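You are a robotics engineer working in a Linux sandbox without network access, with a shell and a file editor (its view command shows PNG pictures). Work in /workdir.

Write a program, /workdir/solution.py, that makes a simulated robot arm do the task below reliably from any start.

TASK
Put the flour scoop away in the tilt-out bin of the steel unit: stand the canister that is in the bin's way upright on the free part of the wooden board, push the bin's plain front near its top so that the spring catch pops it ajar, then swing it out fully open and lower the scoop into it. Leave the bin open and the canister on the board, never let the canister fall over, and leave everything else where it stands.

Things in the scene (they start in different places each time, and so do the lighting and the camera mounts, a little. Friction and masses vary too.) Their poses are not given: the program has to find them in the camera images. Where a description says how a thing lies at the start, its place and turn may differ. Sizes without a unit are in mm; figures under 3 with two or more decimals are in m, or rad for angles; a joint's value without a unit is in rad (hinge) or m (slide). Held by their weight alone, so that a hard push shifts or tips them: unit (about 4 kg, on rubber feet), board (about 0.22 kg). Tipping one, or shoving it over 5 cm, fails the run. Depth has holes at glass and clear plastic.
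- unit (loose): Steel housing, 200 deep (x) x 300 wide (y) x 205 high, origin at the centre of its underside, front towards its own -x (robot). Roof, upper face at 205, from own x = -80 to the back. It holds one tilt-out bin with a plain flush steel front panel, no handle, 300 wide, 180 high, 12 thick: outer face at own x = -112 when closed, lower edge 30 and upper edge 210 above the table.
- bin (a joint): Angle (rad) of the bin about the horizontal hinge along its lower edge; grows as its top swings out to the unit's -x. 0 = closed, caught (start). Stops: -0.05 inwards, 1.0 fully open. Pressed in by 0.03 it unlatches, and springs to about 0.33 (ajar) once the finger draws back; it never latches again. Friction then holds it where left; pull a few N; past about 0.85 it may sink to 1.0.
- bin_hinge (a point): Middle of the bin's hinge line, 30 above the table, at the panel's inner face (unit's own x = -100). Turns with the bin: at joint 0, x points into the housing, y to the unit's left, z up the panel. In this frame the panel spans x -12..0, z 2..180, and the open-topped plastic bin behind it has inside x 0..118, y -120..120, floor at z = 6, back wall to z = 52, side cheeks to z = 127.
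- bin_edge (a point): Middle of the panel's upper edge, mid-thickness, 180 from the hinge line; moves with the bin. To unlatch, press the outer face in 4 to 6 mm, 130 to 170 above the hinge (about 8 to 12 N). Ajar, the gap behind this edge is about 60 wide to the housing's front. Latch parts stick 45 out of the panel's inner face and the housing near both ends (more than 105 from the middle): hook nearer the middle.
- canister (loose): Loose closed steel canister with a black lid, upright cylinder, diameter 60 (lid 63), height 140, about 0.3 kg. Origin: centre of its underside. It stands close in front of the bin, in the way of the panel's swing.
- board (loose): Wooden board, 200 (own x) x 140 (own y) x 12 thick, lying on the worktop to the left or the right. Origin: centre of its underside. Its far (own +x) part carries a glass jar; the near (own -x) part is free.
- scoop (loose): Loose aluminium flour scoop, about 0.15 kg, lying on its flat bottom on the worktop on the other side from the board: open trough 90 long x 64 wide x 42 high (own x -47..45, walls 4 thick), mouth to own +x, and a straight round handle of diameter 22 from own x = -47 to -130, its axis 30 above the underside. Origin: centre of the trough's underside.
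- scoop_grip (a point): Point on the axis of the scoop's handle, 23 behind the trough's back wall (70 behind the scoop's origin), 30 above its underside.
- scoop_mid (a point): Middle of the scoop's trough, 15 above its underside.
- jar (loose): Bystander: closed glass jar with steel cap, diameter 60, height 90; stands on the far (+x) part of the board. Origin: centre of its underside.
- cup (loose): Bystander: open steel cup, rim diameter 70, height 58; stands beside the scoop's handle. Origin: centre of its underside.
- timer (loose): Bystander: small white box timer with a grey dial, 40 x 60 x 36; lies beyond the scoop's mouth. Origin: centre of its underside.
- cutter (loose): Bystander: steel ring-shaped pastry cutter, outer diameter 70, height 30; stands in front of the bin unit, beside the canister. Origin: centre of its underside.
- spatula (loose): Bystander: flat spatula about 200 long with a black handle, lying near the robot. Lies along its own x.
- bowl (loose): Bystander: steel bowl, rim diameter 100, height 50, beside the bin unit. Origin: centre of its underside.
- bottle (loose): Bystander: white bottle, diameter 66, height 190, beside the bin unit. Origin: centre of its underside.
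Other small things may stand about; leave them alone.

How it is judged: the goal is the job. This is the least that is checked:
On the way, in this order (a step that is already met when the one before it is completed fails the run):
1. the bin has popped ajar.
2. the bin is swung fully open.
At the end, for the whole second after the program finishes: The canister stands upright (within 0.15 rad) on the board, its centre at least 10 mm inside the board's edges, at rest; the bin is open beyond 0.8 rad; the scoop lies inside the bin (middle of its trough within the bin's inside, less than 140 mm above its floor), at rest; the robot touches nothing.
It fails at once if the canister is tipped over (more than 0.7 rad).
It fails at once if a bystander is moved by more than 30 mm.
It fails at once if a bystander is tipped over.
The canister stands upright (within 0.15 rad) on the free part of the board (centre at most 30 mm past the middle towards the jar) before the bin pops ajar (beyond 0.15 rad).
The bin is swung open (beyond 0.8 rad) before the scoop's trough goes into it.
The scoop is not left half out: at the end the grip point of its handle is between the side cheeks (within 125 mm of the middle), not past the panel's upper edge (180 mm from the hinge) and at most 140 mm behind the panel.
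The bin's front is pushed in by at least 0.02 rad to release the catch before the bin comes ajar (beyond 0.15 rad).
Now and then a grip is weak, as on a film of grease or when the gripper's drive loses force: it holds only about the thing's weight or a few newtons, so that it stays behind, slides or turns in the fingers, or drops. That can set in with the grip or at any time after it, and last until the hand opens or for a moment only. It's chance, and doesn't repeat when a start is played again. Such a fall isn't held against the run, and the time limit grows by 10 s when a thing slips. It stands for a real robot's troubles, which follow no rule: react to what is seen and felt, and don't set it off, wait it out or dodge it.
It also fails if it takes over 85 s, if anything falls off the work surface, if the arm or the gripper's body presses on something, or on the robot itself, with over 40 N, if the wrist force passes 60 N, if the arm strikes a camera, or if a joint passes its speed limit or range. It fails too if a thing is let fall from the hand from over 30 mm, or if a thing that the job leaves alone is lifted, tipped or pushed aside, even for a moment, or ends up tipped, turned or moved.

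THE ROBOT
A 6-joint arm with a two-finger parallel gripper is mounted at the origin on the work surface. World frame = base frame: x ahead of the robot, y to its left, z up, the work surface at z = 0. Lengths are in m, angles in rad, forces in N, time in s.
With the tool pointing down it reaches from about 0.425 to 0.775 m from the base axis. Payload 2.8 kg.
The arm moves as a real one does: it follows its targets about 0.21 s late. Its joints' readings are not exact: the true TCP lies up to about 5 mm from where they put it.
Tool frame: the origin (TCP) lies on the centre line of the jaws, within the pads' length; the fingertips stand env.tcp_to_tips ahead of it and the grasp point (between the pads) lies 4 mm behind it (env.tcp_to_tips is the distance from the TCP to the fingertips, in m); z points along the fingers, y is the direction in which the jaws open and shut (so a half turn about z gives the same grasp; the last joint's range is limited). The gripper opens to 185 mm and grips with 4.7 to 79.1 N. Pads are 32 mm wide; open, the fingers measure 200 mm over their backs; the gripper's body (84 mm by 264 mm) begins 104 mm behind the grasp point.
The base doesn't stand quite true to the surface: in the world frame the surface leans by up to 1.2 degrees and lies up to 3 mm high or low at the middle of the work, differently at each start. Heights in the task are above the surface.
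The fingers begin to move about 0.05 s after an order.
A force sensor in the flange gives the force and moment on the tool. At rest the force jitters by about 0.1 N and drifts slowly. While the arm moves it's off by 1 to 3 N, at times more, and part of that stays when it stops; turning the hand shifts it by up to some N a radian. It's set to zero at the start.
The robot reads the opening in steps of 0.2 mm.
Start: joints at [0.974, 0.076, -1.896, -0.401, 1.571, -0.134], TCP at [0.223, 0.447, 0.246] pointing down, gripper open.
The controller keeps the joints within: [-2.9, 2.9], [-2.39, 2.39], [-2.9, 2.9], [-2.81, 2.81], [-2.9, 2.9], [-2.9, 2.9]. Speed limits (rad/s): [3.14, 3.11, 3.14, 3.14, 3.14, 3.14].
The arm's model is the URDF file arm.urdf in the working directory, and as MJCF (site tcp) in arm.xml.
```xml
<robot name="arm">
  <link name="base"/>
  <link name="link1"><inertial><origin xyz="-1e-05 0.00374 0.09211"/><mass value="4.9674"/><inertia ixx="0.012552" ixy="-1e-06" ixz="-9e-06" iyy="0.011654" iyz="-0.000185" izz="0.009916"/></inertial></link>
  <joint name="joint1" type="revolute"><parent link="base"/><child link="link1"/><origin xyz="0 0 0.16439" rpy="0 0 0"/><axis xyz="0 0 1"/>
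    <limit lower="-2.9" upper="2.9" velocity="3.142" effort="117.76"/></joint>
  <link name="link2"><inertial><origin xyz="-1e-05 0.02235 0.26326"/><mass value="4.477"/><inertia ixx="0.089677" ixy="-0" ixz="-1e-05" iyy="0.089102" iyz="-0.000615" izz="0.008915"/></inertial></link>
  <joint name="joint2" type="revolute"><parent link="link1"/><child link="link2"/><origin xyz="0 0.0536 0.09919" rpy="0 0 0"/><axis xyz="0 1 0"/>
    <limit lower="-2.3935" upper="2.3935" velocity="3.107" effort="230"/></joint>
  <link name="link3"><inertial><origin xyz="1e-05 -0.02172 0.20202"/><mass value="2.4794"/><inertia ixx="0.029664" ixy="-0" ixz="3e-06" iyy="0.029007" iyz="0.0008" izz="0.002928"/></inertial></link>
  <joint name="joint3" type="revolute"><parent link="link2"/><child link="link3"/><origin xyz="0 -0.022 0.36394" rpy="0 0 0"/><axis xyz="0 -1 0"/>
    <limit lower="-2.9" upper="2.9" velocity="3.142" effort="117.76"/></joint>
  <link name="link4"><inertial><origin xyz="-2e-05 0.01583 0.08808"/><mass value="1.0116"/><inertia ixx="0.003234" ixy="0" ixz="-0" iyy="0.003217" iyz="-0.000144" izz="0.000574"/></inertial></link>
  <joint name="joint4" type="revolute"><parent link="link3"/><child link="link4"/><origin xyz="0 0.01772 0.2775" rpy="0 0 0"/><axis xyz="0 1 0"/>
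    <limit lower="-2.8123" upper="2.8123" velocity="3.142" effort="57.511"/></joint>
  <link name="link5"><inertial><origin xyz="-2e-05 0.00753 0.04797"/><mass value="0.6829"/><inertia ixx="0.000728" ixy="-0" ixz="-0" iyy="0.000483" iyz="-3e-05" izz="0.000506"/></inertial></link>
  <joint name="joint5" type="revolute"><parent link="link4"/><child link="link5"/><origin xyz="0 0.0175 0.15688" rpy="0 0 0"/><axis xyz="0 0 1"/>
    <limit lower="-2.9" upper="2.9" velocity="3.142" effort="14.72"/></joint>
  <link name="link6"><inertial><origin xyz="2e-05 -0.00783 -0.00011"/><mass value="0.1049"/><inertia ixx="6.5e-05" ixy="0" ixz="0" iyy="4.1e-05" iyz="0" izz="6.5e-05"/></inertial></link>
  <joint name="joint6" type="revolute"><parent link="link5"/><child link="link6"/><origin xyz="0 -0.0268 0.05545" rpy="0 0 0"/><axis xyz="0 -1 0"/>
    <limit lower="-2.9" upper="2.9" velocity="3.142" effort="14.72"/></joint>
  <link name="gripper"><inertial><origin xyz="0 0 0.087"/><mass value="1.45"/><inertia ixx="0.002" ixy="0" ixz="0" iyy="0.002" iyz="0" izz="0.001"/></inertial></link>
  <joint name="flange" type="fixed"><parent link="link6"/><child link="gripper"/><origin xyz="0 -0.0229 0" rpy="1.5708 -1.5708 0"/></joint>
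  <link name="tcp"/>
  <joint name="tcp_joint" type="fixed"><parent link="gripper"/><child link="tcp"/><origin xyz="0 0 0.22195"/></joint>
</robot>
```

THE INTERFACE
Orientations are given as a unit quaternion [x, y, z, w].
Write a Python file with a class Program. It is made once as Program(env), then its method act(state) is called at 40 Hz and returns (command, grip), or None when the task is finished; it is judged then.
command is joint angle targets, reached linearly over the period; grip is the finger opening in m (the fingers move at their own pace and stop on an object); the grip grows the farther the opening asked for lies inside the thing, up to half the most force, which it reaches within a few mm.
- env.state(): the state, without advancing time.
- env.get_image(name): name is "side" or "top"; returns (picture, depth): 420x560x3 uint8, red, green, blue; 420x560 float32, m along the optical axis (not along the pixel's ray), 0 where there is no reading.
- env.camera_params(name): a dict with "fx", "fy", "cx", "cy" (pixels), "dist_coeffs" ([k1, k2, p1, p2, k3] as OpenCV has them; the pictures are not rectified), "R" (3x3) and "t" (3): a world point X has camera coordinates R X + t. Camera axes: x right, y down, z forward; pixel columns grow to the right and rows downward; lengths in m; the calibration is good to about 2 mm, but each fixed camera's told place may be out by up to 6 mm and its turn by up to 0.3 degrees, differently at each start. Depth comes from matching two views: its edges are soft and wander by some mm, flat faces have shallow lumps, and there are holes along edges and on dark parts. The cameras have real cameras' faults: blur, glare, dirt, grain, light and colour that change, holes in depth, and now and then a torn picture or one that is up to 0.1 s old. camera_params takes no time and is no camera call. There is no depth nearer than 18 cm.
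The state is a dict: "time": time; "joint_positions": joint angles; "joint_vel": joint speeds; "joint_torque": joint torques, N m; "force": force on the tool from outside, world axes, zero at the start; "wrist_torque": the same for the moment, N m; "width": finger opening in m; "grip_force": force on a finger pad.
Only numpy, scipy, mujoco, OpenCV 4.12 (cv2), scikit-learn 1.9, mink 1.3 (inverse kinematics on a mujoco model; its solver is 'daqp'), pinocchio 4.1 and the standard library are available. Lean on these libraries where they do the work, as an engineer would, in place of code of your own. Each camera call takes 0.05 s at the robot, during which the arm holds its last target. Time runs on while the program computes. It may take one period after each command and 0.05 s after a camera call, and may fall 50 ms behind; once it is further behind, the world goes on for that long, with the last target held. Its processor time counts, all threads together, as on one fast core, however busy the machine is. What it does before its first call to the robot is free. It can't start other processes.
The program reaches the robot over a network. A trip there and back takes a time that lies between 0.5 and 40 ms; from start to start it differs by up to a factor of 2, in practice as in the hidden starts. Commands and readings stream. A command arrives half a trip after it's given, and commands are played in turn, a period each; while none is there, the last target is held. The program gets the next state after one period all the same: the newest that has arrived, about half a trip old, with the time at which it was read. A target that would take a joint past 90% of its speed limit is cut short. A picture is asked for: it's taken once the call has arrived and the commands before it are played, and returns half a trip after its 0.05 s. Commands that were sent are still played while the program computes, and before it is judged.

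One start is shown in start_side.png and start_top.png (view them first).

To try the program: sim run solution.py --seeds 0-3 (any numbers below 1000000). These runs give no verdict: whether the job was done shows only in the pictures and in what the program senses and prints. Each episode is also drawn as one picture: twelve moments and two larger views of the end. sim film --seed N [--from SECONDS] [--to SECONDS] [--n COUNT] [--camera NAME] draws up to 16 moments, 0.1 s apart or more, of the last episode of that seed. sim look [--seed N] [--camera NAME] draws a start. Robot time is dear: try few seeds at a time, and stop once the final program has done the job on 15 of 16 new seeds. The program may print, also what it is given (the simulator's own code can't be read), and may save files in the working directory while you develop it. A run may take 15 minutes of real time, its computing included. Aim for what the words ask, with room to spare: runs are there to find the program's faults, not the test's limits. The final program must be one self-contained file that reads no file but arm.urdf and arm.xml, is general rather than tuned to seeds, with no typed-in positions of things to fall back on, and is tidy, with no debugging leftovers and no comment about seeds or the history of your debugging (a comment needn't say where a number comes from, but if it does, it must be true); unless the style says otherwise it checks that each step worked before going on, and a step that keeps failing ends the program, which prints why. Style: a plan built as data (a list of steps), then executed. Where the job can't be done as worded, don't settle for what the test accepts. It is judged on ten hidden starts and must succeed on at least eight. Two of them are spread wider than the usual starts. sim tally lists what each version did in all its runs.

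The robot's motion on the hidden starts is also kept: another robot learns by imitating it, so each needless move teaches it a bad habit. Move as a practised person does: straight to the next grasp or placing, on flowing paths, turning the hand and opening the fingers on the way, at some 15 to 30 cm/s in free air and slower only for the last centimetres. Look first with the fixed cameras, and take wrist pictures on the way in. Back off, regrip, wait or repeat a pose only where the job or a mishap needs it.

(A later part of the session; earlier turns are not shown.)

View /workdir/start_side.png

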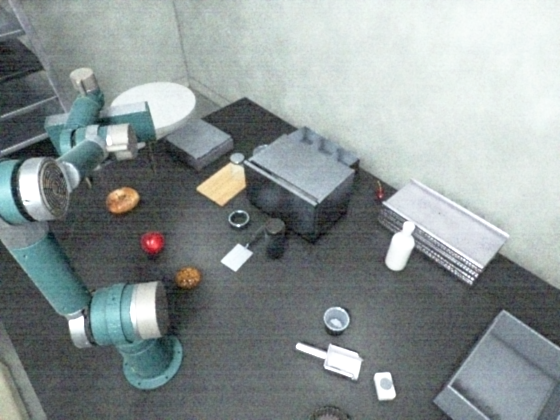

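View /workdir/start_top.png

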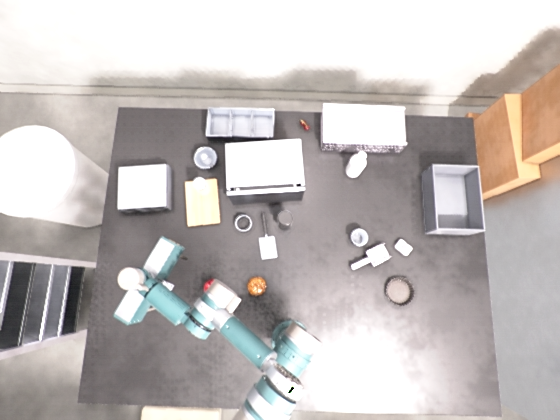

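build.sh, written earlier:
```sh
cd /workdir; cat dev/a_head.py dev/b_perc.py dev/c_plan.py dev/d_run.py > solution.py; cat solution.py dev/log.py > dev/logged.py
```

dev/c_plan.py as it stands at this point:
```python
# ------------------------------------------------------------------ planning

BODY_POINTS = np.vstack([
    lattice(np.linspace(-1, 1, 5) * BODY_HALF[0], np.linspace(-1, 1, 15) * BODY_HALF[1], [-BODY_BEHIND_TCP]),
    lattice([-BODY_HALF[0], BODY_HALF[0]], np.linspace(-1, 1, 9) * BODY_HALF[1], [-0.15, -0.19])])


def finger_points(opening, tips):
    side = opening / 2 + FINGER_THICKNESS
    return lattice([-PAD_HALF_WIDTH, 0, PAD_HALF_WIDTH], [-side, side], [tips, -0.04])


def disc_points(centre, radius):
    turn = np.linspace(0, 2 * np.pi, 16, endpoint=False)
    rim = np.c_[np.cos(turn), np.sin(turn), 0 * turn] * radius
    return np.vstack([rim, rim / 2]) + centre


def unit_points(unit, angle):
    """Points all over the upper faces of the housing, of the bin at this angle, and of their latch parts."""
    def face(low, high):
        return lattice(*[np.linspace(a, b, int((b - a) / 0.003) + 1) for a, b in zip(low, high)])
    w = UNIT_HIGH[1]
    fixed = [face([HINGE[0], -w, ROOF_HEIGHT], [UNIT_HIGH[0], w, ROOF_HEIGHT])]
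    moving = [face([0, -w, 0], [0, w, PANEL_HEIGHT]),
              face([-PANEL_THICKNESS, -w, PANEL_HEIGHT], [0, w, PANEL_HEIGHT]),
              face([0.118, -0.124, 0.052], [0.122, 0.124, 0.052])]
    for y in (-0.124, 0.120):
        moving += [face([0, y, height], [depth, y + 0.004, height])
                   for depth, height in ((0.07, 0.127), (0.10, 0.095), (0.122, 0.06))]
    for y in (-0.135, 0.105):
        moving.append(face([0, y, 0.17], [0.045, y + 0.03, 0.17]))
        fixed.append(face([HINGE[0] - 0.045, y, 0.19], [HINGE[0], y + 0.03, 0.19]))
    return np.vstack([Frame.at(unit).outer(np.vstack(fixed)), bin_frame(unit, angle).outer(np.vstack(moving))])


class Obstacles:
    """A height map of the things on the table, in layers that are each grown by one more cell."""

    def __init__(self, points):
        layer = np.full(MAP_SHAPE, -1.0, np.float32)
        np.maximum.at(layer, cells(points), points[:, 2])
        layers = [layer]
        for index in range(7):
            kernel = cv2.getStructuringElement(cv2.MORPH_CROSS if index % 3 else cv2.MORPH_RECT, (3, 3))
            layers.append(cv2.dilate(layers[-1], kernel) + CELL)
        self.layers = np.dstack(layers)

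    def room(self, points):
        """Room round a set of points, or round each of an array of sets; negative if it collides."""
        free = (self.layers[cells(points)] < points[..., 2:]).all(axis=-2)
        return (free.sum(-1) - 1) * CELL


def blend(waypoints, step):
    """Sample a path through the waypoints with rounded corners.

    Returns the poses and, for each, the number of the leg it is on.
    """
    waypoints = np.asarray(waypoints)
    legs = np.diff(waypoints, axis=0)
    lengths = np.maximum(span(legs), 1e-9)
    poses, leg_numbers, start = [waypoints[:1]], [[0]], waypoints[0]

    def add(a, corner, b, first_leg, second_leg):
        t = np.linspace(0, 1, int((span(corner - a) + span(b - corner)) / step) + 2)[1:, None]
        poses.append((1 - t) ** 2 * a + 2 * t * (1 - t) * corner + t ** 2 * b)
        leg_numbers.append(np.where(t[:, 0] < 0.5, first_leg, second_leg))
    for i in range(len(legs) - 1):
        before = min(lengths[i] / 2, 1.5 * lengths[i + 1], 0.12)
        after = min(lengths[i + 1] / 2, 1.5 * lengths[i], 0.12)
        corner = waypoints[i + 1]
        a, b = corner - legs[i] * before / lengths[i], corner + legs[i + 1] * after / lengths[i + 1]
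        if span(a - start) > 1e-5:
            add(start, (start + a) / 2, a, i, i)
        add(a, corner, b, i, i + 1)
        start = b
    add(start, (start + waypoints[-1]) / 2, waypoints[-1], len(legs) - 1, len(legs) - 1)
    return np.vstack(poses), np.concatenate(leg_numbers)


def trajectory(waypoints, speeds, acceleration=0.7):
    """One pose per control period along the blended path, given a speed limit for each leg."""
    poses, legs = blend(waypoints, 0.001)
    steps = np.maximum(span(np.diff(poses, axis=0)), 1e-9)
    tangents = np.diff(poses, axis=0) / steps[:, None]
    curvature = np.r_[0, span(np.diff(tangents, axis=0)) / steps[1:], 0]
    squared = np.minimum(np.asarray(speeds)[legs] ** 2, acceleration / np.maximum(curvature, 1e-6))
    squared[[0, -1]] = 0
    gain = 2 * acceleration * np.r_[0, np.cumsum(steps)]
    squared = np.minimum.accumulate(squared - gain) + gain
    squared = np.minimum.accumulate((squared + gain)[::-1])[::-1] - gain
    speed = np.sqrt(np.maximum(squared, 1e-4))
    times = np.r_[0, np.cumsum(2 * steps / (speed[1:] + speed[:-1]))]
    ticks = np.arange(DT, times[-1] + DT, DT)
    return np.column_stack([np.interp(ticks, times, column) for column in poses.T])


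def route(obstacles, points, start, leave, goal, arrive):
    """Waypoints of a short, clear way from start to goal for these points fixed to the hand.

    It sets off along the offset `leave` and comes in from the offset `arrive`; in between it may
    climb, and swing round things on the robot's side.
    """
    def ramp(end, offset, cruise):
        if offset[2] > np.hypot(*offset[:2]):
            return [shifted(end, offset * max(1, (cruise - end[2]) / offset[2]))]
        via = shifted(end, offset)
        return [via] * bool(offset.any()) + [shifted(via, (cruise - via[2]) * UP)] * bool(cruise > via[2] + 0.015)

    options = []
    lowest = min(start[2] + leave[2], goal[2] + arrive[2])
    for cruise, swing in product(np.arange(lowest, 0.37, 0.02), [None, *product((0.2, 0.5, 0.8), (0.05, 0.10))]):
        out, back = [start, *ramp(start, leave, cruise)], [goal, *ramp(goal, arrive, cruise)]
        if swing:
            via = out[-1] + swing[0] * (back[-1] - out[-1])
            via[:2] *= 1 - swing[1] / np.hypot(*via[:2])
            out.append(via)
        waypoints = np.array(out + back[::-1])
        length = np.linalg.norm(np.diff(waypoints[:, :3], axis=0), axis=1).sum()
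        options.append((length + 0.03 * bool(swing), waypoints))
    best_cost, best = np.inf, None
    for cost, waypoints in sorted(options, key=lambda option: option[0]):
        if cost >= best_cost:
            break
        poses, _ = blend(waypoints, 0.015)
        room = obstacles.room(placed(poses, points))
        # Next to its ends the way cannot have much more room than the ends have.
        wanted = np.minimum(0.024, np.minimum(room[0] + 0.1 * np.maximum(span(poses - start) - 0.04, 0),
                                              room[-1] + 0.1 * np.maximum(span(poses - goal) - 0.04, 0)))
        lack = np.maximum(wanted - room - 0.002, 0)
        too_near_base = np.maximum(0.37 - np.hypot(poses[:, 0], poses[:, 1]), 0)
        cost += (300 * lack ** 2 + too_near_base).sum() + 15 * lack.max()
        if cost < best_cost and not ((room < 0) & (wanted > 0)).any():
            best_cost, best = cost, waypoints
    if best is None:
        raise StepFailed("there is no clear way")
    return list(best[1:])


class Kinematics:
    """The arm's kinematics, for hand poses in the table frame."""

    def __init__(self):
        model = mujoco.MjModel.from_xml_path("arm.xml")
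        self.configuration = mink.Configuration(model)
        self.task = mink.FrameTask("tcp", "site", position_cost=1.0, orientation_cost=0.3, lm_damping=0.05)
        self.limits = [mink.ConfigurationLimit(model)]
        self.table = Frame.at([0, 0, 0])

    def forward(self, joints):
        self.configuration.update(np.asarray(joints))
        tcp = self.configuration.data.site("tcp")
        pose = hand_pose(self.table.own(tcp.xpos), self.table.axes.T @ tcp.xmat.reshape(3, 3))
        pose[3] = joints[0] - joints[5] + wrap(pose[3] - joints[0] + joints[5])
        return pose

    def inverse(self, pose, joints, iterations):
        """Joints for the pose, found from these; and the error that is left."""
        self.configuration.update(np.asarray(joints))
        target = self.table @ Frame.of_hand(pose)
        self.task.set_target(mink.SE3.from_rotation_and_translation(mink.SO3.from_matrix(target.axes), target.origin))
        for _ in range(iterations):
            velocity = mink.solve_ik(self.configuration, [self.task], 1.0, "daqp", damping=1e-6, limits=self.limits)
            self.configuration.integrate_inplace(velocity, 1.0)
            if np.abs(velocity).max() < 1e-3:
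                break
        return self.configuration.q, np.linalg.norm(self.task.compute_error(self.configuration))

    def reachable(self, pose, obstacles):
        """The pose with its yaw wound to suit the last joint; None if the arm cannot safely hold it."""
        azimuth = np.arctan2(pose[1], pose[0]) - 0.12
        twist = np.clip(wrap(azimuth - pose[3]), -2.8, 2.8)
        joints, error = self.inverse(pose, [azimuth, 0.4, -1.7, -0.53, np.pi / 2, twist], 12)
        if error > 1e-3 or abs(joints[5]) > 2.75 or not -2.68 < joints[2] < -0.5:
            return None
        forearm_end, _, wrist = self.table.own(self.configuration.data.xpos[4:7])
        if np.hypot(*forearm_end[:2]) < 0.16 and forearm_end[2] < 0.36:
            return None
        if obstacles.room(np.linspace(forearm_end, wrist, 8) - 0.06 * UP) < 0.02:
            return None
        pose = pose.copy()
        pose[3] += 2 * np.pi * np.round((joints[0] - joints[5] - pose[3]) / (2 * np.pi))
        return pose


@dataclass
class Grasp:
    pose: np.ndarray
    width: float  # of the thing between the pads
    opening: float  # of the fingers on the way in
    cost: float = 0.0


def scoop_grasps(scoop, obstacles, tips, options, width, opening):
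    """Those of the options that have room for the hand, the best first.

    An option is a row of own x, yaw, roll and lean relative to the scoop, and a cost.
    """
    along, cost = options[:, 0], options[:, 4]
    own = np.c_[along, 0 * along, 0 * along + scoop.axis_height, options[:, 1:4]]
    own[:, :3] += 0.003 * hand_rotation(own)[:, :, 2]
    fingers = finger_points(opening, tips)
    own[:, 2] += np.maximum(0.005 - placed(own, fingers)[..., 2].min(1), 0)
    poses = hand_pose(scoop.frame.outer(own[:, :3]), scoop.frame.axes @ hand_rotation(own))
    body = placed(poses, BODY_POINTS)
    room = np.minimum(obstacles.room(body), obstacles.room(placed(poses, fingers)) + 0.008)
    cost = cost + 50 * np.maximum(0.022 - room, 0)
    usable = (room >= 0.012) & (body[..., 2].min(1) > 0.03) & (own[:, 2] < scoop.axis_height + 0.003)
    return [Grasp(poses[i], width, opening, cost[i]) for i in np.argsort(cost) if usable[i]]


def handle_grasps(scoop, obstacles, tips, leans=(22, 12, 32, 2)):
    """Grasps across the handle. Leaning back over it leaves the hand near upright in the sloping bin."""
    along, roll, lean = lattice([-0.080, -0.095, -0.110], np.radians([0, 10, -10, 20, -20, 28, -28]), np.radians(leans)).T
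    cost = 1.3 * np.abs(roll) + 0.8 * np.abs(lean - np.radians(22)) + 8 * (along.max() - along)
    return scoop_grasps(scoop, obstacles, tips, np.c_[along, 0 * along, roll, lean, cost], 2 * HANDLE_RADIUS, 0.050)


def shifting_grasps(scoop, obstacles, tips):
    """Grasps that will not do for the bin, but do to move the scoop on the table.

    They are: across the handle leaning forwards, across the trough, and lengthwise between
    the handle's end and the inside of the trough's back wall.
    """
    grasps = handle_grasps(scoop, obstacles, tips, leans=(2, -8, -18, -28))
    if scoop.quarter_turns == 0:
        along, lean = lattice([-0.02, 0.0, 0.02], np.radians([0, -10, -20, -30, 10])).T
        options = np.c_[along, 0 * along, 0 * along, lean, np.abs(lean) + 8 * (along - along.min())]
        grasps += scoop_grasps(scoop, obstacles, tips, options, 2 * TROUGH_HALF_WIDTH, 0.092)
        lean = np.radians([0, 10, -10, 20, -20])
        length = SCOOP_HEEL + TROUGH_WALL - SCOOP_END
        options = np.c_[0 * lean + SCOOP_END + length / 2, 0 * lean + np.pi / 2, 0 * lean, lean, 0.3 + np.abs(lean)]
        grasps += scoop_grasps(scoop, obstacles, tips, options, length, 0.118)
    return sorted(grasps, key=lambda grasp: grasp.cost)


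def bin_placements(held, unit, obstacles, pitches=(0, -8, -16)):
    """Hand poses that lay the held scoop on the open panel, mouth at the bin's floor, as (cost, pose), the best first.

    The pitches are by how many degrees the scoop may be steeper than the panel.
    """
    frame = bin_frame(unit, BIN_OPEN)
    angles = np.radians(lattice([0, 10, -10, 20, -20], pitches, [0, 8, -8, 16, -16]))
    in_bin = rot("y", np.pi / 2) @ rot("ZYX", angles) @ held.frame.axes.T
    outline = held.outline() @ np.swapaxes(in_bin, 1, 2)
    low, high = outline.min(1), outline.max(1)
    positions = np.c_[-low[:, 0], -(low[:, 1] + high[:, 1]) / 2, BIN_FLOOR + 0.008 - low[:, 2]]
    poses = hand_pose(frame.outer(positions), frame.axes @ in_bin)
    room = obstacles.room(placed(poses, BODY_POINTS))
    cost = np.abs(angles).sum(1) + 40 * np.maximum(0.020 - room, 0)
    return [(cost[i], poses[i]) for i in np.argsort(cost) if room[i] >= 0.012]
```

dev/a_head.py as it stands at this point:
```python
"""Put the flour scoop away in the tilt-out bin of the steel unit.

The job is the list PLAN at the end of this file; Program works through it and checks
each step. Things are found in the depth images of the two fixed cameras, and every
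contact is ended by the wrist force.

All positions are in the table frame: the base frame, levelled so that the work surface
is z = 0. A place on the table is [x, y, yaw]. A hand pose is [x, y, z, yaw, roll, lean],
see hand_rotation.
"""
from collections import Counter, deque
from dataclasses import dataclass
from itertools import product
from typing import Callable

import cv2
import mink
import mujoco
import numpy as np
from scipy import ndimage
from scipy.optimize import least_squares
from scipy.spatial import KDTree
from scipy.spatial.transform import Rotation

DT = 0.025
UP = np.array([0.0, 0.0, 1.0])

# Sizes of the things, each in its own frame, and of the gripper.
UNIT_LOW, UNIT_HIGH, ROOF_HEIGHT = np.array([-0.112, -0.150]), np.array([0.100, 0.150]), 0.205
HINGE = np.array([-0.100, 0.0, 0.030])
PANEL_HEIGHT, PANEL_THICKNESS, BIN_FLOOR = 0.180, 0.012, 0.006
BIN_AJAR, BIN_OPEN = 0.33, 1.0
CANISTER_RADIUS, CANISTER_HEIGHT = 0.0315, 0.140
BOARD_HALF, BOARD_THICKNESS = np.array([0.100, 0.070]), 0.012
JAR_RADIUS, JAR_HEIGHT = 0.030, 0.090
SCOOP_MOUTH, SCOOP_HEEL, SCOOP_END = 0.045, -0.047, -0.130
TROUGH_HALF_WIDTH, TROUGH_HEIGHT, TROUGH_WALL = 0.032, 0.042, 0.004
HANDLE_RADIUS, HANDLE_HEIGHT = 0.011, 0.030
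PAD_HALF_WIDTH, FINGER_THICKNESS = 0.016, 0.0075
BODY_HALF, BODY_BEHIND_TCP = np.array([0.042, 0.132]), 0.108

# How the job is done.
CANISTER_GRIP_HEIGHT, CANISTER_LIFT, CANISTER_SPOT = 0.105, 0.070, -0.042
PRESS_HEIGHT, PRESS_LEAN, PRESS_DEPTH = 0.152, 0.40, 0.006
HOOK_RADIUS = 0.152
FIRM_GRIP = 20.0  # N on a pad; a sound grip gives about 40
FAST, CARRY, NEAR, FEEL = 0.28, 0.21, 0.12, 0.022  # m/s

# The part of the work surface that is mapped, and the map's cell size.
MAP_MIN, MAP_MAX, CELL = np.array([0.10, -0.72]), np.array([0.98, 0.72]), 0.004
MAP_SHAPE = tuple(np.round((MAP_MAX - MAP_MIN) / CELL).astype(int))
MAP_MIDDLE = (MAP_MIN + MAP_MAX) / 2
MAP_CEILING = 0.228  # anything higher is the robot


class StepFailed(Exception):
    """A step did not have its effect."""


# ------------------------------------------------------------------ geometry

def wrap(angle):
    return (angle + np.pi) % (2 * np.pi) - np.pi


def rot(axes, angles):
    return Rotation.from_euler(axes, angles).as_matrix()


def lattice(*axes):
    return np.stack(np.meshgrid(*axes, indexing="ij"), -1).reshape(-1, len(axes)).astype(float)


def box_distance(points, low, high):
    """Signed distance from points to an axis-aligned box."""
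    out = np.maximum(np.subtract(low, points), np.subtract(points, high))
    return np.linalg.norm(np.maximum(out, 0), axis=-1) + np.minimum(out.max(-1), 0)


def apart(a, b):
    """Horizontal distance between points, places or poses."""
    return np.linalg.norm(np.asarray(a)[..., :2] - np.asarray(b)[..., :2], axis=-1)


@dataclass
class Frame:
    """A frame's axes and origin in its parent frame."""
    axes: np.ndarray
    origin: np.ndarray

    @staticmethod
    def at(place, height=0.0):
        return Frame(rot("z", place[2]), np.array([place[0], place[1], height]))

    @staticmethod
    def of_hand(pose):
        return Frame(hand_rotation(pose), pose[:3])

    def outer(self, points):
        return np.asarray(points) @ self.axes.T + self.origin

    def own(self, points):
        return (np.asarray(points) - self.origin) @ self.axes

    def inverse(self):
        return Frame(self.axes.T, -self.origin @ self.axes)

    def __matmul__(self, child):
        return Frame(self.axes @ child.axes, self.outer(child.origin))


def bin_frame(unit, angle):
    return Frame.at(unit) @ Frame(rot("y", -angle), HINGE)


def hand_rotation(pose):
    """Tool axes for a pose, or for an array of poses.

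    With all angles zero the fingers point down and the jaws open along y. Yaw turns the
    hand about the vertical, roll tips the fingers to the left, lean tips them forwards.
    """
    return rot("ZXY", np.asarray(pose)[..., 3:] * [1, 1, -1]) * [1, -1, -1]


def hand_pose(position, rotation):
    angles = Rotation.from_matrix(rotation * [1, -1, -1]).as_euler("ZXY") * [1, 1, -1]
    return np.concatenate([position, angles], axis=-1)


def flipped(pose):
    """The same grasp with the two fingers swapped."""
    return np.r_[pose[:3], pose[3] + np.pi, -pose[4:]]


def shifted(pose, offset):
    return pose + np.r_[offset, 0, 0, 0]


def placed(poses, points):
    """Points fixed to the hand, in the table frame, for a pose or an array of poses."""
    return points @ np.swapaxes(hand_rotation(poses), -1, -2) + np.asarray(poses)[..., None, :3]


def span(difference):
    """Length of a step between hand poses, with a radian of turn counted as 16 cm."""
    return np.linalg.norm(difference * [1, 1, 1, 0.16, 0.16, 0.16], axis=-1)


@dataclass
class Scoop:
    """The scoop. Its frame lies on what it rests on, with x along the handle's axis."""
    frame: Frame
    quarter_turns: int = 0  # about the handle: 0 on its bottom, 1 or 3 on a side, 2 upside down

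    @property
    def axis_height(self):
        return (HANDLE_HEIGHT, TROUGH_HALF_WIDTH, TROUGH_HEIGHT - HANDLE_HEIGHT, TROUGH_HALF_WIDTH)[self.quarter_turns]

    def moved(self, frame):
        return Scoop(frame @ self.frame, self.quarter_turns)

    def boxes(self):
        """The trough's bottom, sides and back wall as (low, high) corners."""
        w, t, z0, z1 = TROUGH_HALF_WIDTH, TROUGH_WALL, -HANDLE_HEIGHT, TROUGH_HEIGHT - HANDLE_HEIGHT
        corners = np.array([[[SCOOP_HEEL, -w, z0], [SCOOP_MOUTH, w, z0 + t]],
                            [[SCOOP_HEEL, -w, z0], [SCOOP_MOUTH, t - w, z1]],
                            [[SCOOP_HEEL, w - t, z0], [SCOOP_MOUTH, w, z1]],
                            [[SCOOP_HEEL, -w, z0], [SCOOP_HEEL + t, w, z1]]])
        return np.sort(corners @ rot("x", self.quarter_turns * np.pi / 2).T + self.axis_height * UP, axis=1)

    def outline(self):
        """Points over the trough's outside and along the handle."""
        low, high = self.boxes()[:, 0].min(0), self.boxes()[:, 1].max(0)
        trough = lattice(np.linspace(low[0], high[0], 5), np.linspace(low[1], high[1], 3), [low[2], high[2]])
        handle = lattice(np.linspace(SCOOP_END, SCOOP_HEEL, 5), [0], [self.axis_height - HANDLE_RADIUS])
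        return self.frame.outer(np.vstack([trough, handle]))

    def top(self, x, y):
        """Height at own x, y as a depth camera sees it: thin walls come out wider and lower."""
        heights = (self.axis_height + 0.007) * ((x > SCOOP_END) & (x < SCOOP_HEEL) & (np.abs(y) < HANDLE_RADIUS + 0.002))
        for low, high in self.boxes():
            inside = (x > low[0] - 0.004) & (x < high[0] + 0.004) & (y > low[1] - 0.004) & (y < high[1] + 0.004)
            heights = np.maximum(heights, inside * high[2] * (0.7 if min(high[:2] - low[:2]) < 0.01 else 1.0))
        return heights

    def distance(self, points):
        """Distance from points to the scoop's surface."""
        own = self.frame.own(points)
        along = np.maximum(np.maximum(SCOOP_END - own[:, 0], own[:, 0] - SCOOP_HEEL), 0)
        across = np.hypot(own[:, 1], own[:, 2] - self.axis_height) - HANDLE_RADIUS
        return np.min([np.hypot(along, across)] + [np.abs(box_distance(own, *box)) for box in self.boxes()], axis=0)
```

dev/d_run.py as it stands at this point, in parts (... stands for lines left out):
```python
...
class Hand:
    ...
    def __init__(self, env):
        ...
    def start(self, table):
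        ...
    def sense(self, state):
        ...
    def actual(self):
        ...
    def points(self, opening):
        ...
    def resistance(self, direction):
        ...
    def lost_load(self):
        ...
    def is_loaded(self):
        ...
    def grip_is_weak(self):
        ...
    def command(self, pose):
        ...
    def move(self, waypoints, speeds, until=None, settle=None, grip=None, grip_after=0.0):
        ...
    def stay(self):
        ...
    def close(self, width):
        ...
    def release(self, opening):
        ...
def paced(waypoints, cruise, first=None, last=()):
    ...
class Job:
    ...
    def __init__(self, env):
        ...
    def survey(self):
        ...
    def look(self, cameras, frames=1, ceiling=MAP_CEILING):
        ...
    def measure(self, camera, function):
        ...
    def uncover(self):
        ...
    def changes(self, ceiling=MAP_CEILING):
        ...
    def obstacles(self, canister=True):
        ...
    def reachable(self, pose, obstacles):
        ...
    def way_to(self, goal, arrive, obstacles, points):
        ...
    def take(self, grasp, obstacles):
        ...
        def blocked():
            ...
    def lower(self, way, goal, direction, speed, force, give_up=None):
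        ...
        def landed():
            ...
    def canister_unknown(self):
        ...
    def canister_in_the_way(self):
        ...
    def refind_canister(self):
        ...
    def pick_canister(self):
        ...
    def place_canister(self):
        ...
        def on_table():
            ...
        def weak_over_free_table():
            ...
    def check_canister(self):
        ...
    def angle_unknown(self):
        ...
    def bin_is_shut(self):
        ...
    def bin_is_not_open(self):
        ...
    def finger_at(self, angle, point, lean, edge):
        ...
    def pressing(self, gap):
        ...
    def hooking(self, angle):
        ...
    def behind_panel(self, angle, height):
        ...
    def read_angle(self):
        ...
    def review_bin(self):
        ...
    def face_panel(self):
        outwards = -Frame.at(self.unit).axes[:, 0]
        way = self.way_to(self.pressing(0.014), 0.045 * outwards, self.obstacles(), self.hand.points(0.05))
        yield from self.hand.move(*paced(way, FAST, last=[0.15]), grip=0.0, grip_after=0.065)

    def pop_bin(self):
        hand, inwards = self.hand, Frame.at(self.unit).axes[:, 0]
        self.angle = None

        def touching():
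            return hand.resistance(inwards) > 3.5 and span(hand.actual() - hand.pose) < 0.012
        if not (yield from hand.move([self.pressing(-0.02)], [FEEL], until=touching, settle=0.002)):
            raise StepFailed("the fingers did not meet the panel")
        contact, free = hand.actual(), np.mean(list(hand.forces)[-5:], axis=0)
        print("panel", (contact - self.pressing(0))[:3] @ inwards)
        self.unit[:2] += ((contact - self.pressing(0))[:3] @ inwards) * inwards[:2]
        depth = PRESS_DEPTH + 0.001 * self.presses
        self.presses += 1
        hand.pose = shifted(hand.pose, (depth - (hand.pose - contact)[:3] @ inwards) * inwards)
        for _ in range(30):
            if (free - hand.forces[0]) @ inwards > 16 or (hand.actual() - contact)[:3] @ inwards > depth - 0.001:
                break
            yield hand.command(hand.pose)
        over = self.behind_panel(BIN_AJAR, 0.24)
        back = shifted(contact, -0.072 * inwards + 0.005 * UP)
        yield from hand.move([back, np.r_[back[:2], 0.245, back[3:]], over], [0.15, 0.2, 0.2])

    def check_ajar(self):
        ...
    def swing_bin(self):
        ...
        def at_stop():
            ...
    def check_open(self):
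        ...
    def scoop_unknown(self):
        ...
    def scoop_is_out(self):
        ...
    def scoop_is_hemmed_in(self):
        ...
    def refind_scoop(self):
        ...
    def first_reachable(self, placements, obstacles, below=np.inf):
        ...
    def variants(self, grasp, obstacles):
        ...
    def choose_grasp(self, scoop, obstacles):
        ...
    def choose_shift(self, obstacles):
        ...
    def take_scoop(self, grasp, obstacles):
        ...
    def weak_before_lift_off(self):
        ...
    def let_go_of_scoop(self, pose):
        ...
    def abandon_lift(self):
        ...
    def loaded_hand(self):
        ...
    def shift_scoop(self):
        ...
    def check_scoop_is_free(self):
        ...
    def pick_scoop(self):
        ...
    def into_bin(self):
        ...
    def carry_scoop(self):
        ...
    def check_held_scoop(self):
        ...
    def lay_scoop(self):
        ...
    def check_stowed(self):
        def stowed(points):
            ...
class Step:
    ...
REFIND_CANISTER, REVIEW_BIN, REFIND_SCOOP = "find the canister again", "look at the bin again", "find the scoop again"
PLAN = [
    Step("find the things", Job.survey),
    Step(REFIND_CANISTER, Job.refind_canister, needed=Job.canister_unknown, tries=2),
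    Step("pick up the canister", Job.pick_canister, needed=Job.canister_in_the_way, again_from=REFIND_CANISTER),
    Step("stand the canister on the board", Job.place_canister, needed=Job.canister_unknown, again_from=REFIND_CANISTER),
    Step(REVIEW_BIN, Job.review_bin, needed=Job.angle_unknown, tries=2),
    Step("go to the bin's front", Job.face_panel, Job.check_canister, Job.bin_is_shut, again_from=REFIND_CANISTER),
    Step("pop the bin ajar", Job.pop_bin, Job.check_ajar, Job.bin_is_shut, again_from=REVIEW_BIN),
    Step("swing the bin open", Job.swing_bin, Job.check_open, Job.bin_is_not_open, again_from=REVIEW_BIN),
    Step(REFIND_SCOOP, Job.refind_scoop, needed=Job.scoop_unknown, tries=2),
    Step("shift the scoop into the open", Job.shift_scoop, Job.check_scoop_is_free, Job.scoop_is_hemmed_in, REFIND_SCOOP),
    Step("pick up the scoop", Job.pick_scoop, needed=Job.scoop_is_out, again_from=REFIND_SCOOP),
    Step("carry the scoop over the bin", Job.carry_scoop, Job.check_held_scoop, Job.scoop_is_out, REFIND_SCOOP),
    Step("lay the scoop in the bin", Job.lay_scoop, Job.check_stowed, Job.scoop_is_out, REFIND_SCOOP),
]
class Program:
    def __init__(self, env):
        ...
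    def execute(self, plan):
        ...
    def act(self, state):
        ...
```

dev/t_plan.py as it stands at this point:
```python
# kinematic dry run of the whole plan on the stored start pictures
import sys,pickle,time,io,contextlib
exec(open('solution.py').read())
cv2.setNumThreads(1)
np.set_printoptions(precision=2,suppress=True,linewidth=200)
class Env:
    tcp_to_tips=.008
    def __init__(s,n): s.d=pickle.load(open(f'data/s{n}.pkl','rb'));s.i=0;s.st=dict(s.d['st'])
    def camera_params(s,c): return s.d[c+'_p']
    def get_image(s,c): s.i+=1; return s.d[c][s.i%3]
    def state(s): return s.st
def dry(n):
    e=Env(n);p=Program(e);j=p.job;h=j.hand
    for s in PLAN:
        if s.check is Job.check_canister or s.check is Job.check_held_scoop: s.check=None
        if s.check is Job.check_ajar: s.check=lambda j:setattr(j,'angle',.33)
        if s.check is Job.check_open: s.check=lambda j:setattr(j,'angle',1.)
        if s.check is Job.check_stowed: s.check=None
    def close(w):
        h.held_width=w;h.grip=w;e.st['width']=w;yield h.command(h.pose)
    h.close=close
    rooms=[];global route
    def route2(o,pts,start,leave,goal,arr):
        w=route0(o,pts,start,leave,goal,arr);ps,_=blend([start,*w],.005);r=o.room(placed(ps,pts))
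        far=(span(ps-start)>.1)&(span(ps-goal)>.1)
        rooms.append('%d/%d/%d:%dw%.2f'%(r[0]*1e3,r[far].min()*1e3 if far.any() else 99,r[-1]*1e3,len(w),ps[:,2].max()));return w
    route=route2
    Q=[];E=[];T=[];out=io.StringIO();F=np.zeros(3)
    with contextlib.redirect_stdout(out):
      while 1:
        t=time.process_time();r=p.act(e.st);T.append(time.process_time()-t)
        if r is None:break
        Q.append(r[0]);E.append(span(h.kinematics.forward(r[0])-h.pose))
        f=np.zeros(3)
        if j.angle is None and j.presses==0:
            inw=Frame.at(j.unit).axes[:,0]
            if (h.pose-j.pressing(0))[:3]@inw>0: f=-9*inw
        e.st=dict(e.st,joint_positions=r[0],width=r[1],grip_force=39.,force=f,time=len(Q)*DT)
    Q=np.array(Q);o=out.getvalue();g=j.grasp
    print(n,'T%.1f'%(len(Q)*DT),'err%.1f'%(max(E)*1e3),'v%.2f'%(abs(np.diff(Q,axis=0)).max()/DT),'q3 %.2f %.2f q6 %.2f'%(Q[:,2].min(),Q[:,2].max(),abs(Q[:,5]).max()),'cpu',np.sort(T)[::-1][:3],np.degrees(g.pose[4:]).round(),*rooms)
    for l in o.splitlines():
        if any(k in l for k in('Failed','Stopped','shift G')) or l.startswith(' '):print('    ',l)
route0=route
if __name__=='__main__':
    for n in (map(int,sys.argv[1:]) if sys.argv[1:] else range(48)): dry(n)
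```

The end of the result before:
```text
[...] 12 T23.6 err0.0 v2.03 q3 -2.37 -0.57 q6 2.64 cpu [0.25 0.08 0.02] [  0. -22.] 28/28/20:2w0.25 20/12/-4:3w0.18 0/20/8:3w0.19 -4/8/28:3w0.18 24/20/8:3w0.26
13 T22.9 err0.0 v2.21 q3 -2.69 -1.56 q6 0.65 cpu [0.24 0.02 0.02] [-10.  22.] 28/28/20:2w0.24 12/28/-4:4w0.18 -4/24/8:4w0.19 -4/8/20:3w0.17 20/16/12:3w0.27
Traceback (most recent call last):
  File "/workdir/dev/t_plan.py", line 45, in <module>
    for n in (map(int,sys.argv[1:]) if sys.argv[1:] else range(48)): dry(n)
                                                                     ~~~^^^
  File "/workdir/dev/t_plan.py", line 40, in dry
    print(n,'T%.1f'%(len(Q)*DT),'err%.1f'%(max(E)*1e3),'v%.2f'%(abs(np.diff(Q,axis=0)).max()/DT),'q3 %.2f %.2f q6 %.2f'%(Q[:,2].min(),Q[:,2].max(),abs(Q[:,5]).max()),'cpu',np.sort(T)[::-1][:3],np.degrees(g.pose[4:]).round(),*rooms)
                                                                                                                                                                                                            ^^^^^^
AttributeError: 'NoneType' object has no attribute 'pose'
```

```bash
cd /workdir; cat > dev/ed.py <<'E'
def rep(f,*pairs):
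    s=open('/workdir/dev/'+f).read()
    for x,y in zip(pairs[::2],pairs[1::2]):
        assert s.count(x)==1,(s.count(x),x)
        s=s.replace(x,y)
    open('/workdir/dev/'+f,'w').write(s)
E
python3 - <<'E'
import sys;sys.path.insert(0,'dev')
from ed import rep
rep('c_plan.py','''        wanted = np.minimum(0.024, np.minimum(room[0] + 0.1 * np.maximum(span(poses - start) - 0.04, 0),
                                              room[-1] + 0.1 * np.maximum(span(poses - goal) - 0.04, 0)))
''','''        from_start, from_goal = span(poses - start), span(poses - goal)
        wanted = np.minimum(0.024, np.minimum(room[0] + 0.3 * from_start, room[-1] + 0.3 * from_goal))
        collides = (room < 0) & (np.minimum(from_start, from_goal) > 0.04)
''','(300 * lack ** 2 + too_near_base).sum() + 15 * lack.max()','(600 * lack ** 2 + 2 * lack + too_near_base).sum()','((room < 0) & (wanted > 0)).any()','collides.any()')
rep('a_head.py','0.152, 0.40, 0.006','0.152, 0.25, 0.006')
rep('d_run.py','''        back = shifted(contact, -0.072 * inwards + 0.005 * UP)
''','''        back = np.r_[contact[:3] - 0.07 * inwards + 0.005 * UP, self.unit[2], 0, PRESS_LEAN / 2]
''','0.045 * outwards','0.04 * outwards')
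rep('t_plan.py','np.degrees(g.pose[4:]).round()','g and np.degrees(g.pose[4:]).round()')
E
sh dev/build.sh; OMP_NUM_THREADS=1 OPENBLAS_NUM_THREADS=1 python3 dev/t_plan.py
```

```text
0 T25.9 err0.0 v1.68 q3 -2.18 -0.63 q6 2.68 cpu [0.25 0.1  0.06] [-10.  22.] 28/28/20:2w0.24 20/24/-4:3w0.18 0/28/8:4w0.23 -4/28/28:3w0.23 28/20/4:3w0.26
1 T24.9 err0.0 v1.18 q3 -2.34 -1.62 q6 1.46 cpu [0.25 0.07 0.06] [-10.   2.] 28/28/20:2w0.24 12/28/-4:3w0.18 0/28/8:4w0.23 -4/28/28:3w0.25 24/24/16:4w0.29
2 T23.3 err0.0 v1.16 q3 -2.62 -1.64 q6 0.59 cpu [0.24 0.05 0.03] [ 0. 22.] 28/28/20:2w0.24 20/28/-4:3w0.18 0/28/8:5w0.21 -4/20/28:4w0.17 28/20/8:3w0.26
3 T23.8 err0.0 v1.19 q3 -2.48 -1.64 q6 0.53 cpu [0.23 0.07 0.05] [-28.  22.] 28/28/20:2w0.25 12/28/-4:4w0.18 0/24/8:4w0.25 -4/16/12:4w0.21 20/20/12:3w0.27
4 T6.8 err0.0 v0.63 q3 -2.20 -1.90 q6 0.72 cpu [0.24 0.15 0.01] [0. 0.] 28/28/20:2w0.25 20/28/-4:3w0.18
     Failed to go to the bin's front: there is no clear way. Trying again.
     Failed to go to the bin's front: there is no clear way. Trying again.
     Stopped: could not go to the bin's front: there is no clear way.
5 T25.6 err0.0 v1.42 q3 -2.23 -1.05 q6 2.31 cpu [0.25 0.05 0.05] [ 0. 22.] 28/28/20:2w0.24 20/28/-4:3w0.18 0/28/8:5w0.21 -4/24/28:3w0.23 28/28/8:3w0.33
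6 T22.7 err0.0 v1.82 q3 -2.66 -1.45 q6 0.41 cpu [0.24 0.06 0.05] [-20.  12.] 28/28/20:2w0.24 20/28/-4:4w0.18 0/24/8:4w0.25 -4/20/28:3w0.17 24/24/8:3w0.26
7 T24.1 err0.0 v1.13 q3 -2.53 -1.52 q6 0.98 cpu [0.24 0.06 0.02] [ 0. 22.] 28/28/20:2w0.24 20/28/-4:3w0.18 0/28/8:4w0.23 -4/24/20:4w0.17 24/24/8:3w0.25
8 T25.5 err0.0 v1.29 q3 -2.40 -1.28 q6 2.12 cpu [0.24 0.05 0.05] [ 0. 12.] 28/28/20:2w0.24 8/28/-4:4w0.18 0/20/12:5w0.21 -4/24/24:3w0.23 24/28/8:3w0.31
9 T7.9 err0.0 v0.69 q3 -2.29 -1.90 q6 0.79 cpu [0.24 0.15 0.02] [0. 0.] 28/28/20:2w0.25 12/28/-4:3w0.18
     Failed to go to the bin's front: there is no clear way. Trying again.
     Failed to go to the bin's front: there is no clear way. Trying again.
     Stopped: could not go to the bin's front: there is no clear way.
10 T25.0 err0.0 v1.06 q3 -2.53 -1.58 q6 1.79 cpu [0.24 0.05 0.04] [-10.  22.] 28/28/20:2w0.24 12/16/-4:3w0.18 0/28/8:5w0.21 -4/28/20:4w0.18 20/28/8:3w0.31
11 T6.9 err0.0 v0.80 q3 -2.47 -1.90 q6 0.81 cpu [0.29 0.14 0.01] [0. 0.] 28/28/20:2w0.25 20/28/-4:4w0.18
     Failed to go to the bin's front: there is no clear way. Trying again.
     Failed to go to the bin's front: there is no clear way. Trying again.
     Stopped: could not go to the bin's front: there is no clear way.
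12 T24.2 err0.0 v1.63 q3 -2.17 -0.55 q6 2.64 cpu [0.24 0.09 0.05] [  0. -22.] 28/28/20:2w0.25 20/28/-4:4w0.18 0/28/8:5w0.21 -4/24/28:3w0.21 24/28/8:3w0.26
13 T7.2 err0.0 v0.59 q3 -2.24 -1.56 q6 0.65 cpu [0.24 0.16 0.02] [0. 0.] 28/28/20:2w0.24 12/28/-4:4w0.18
     Failed to go to the bin's front: there is no clear way. Trying again.
     Failed to go to the bin's front: there is no clear way. Trying again.
     Stopped: could not go to the bin's front: there is no clear way.
14 T14.1 err0.0 v1.10 q3 -2.35 -1.73 q6 0.80 cpu [0.24 0.05 0.03] None 28/28/20:2w0.25 20/28/-4:3w0.18 0/28/8:5w0.21
     Failed to shift the scoop into the open: there is no room to take hold of the scoop. Trying again.
     Failed to shift the scoop into the open: there is no room to take hold of the scoop. Trying again.
     Stopped: could not shift the scoop into the open: there is no room to take hold of the scoop.
15 T25.5 err0.0 v1.36 q3 -2.25 -0.97 q6 2.29 cpu [0.24 0.07 0.05] [0. 2.] 28/28/20:2w0.24 20/28/-4:3w0.18 0/28/8:5w0.21 -4/20/24:4w0.21 24/28/16:3w0.31
16 T23.3 err0.0 v0.99 q3 -2.59 -1.84 q6 0.88 cpu [0.24 0.06 0.03] [ 0. 22.] 28/28/20:2w0.25 12/28/0:4w0.18 0/24/8:4w0.23 -4/24/28:4w0.17 28/20/8:3w0.25
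17 T7.4 err0.0 v0.65 q3 -2.21 -1.85 q6 0.88 cpu [0.25 0.16 0.01] [0. 0.] 28/28/20:2w0.24 20/28/0:3w0.18
     Failed to go to the bin's front: there is no clear way. Trying again.
     Failed to go to the bin's front: there is no clear way. Trying again.
     Stopped: could not go to the bin's front: there is no clear way.
18 T25.8 err0.0 v2.09 q3 -2.51 -0.61 q6 2.70 cpu [0.25 0.06 0.06] [ 20. -22.] 28/28/20:2w0.25 20/28/-4:3w0.18 0/28/8:4w0.23 -4/24/16:3w0.25 16/20/12:4w0.29
19 T26.1 err0.0 v1.23 q3 -2.18 -1.08 q6 2.19 cpu [0.25 0.07 0.05] [-20.  22.] 28/28/20:2w0.24 20/20/-4:3w0.18 0/28/8:5w0.21 -4/24/28:3w0.23 28/28/12:3w0.33
20 T32.4 err0.0 v1.95 q3 -2.34 -1.13 q6 2.75 cpu [0.24 0.08 0.06] [ -0. -22.] 28/28/20:2w0.25 20/28/-4:3w0.18 0/28/8:4w0.23 -4/24/24:3w0.25 24/28/20:3w0.10 8/28/28:3w0.11 20/20/8:3w0.25
     shift Grasp(pose=array([ 0.61, -0.41,  0.03,  1.28, -0.  ,  0.  ]), width=0.08700000000000001, opening=0.118, cost=np.float64(0.3)) [ 0.41 -0.45  0.03  0.78 -0.    0.  ]
21 T6.8 err0.0 v0.74 q3 -2.31 -1.90 q6 0.83 cpu [0.26 0.14 0.01] [0. 0.] 28/28/20:2w0.24 20/28/-4:4w0.18
     Failed to go to the bin's front: there is no clear way. Trying again.
     Failed to go to the bin's front: there is no clear way. Trying again.
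     Stopped: could not go to the bin's front: there is no clear way.
22 T6.5 err0.0 v0.57 q3 -2.25 -1.73 q6 0.70 cpu [0.24 0.14 0.01] [0. 0.] 28/28/20:2w0.25 20/28/0:3w0.18
     Failed to go to the bin's front: there is no clear way. Trying again.
     Failed to go to the bin's front: there is no clear way. Trying again.
     Stopped: could not go to the bin's front: there is no clear way.
23 T6.9 err0.0 v0.70 q3 -2.48 -1.84 q6 0.68 cpu [0.24 0.15 0.02] [0. 0.] 28/28/20:2w0.25 16/28/-4:4w0.18
     Failed to go to the bin's front: there is no clear way. Trying again.
     Failed to go to the bin's front: there is no clear way. Trying again.
     Stopped: could not go to the bin's front: there is no clear way.
24 T6.7 err0.0 v0.69 q3 -2.32 -1.90 q6 0.80 cpu [0.24 0.14 0.01] [0. 0.] 28/28/20:2w0.25 20/28/-4:3w0.18
     Failed to go to the bin's front: there is no clear way. Trying again.
     Failed to go to the bin's front: there is no clear way. Trying again.
     Stopped: could not go to the bin's front: there is no clear way.
25 T24.1 err0.0 v1.66 q3 -2.19 -1.39 q6 2.34 cpu [0.23 0.06 0.03] [ 0. 22.] 28/28/20:2w0.25 20/28/-4:3w0.18 0/28/12:4w0.23 -4/20/28:4w0.18 28/24/12:3w0.25
26 T25.1 err0.0 v1.28 q3 -2.49 -1.39 q6 1.65 cpu [0.24 0.05 0.05] [ 0. 22.] 28/28/20:2w0.25 12/28/-4:3w0.18 0/28/8:5w0.21 -4/24/28:4w0.23 28/28/8:3w0.33
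27 T24.4 err0.0 v1.08 q3 -2.30 -1.56 q6 1.12 cpu [0.24 0.06 0.04] [0. 2.] 28/28/20:2w0.25 16/28/-4:3w0.18 0/28/8:4w0.23 -4/28/24:3w0.21 24/24/16:3w0.25
28 T25.3 err0.0 v1.75 q3 -2.34 -1.02 q6 2.75 cpu [0.24 0.1  0.05] [ -0. -22.] 28/28/20:2w0.25 20/28/-4:3w0.18 0/28/12:5w0.21 -4/24/28:3w0.23 28/24/8:3w0.26
29 T24.7 err0.0 v1.06 q3 -2.31 -1.31 q6 1.68 cpu [0.24 0.05 0.05] [0. 2.] 28/28/20:2w0.26 20/28/-4:4w0.18 0/28/8:4w0.25 -4/24/20:3w0.21 20/20/16:3w0.25
30 T7.4 err0.0 v0.65 q3 -2.28 -1.50 q6 0.55 cpu [0.24 0.15 0.01] [0. 0.] 28/28/20:2w0.26 20/28/-4:4w0.18
     Failed to go to the bin's front: there is no clear way. Trying again.
     Failed to go to the bin's front: there is no clear way. Trying again.
     Stopped: could not go to the bin's front: there is no clear way.
31 T7.6 err0.0 v0.67 q3 -2.41 -1.69 q6 0.77 cpu [0.24 0.16 0.01] [0. 0.] 28/28/20:2w0.25 20/24/-4:3w0.18
     Failed to go to the bin's front: there is no clear way. Trying again.
     Failed to go to the bin's front: there is no clear way. Trying again.
     Stopped: could not go to the bin's front: there is no clear way.
32 T6.8 err0.0 v0.57 q3 -2.13 -1.88 q6 0.76 cpu [0.24 0.15 0.01] [0. 0.] 28/28/20:2w0.24 20/28/-4:3w0.18
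     Failed to go to the bin's front: there is no clear way. Trying again.
     Failed to go to the bin's front: there is no clear way. Trying again.
     Stopped: could not go to the bin's front: there is no clear way.
33 T24.1 err0.0 v1.95 q3 -2.57 -1.58 q6 0.64 cpu [0.26 0.05 0.05] [-28.  22.] 28/28/20:2w0.24 20/16/-4:4w0.18 0/24/8:4w0.25 -4/24/20:3w0.21 20/24/12:3w0.31
34 T14.6 err0.0 v1.04 q3 -2.28 -1.65 q6 0.92 cpu [0.23 0.06 0.03] None 28/28/20:2w0.25 20/28/-4:3w0.18 0/28/8:4w0.23
     Failed to shift the scoop into the open: there is no room to take hold of the scoop. Trying again.
     Failed to shift the scoop into the open: there is no room to take hold of the scoop. Trying again.
     Stopped: could not shift the scoop into the open: there is no room to take hold of the scoop.
35 T7.0 err0.0 v0.62 q3 -2.17 -1.90 q6 0.44 cpu [0.24 0.15 0.01] [0. 0.] 28/28/20:2w0.24 20/28/-4:3w0.18
     Failed to go to the bin's front: there is no clear way. Trying again.
     Failed to go to the bin's front: there is no clear way. Trying again.
     Stopped: could not go to the bin's front: there is no clear way.
36 T22.8 err0.0 v1.48 q3 -2.64 -1.62 q6 0.54 cpu [0.24 0.05 0.03] [ 0. 22.] 28/28/20:2w0.24 20/28/-4:4w0.18 0/20/8:5w0.21 -4/20/20:4w0.17 20/16/12:3w0.27
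37 T24.9 err0.0 v1.11 q3 -2.39 -1.43 q6 1.31 cpu [0.24 0.05 0.04] [ 0. 22.] 28/28/20:2w0.25 20/28/-4:4w0.18 0/28/8:5w0.21 -4/24/28:4w0.17 28/28/8:3w0.31
38 T24.2 err0.0 v1.11 q3 -2.20 -1.13 q6 2.73 cpu [0.24 0.11 0.05] [ -0. -32.] 28/28/20:2w0.25 20/28/-4:4w0.18 0/28/8:5w0.21 -4/24/28:4w0.18 28/20/12:3w0.26
39 T32.8 err0.0 v1.92 q3 -2.40 -0.95 q6 2.46 cpu [0.24 0.07 0.05] [ 0. 22.] 28/28/20:2w0.24 8/28/-4:3w0.18 0/28/8:5w0.21 -4/16/24:4w0.25 24/28/24:3w0.10 28/28/28:3w0.11 24/20/8:3w0.31
     shift Grasp(pose=array([ 0.65, -0.27,  0.03, -1.6 ,  0.  , -0.35]), width=0.08700000000000001, opening=0.118, cost=np.float64(0.6490658503988659)) [ 0.45 -0.39  0.03 -1.6   0.   -0.35]
40 T24.6 err0.0 v1.27 q3 -2.46 -1.69 q6 1.11 cpu [0.26 0.05 0.05] [ 0. 12.] 28/28/20:2w0.24 20/28/-4:3w0.18 0/28/8:5w0.21 -4/28/24:3w0.25 24/28/8:3w0.31
41 T23.3 err0.0 v1.85 q3 -2.54 -1.79 q6 2.37 cpu [0.24 0.05 0.03] [ 0. 22.] 28/28/20:2w0.25 16/28/-4:4w0.18 0/28/8:5w0.21 -4/24/28:4w0.17 28/20/8:3w0.25
42 T7.2 err0.0 v0.63 q3 -2.20 -1.78 q6 0.51 cpu [0.25 0.16 0.01] [0. 0.] 28/28/20:2w0.24 20/28/-4:3w0.18
     Failed to go to the bin's front: there is no clear way. Trying again.
     Failed to go to the bin's front: there is no clear way. Trying again.
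     Stopped: could not go to the bin's front: there is no clear way.
43 T7.3 err0.0 v0.62 q3 -2.38 -1.67 q6 0.77 cpu [0.26 0.18 0.01] [0. 0.] 28/28/20:2w0.25 20/24/-4:4w0.18
     Failed to go to the bin's front: there is no clear way. Trying again.
     Failed to go to the bin's front: there is no clear way. Trying again.
     Stopped: could not go to the bin's front: there is no clear way.
44 T10.2 err0.0 v0.66 q3 -2.46 -1.27 q6 0.45 cpu [0.26 0.15 0.05] [0. 0.] 28/28/20:2w0.26 20/28/0:3w0.35
     Failed to go to the bin's front: there is no clear way. Trying again.
     Failed to go to the bin's front: there is no clear way. Trying again.
     Stopped: could not go to the bin's front: there is no clear way.
45 T6.6 err0.0 v0.62 q3 -2.35 -1.90 q6 0.64 cpu [0.26 0.16 0.01] [0. 0.] 28/28/20:2w0.24 20/28/-4:3w0.18
     Failed to go to the bin's front: there is no clear way. Trying again.
     Failed to go to the bin's front: there is no clear way. Trying again.
     Stopped: could not go to the bin's front: there is no clear way.
46 T7.6 err0.0 v0.68 q3 -2.26 -1.89 q6 0.43 cpu [0.27 0.16 0.01] [0. 0.] 28/28/20:2w0.25 20/20/0:3w0.18
     Failed to go to the bin's front: there is no clear way. Trying again.
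     Failed to go to the bin's front: there is no clear way. Trying again.
     Stopped: could not go to the bin's front: there is no clear way.
47 T25.7 err0.0 v1.17 q3 -2.36 -1.33 q6 1.64 cpu [0.25 0.06 0.05] [ 0. 12.] 28/28/20:2w0.25 20/28/0:4w0.18 0/24/8:4w0.25 -4/28/28:3w0.21 28/24/8:3w0.25
```

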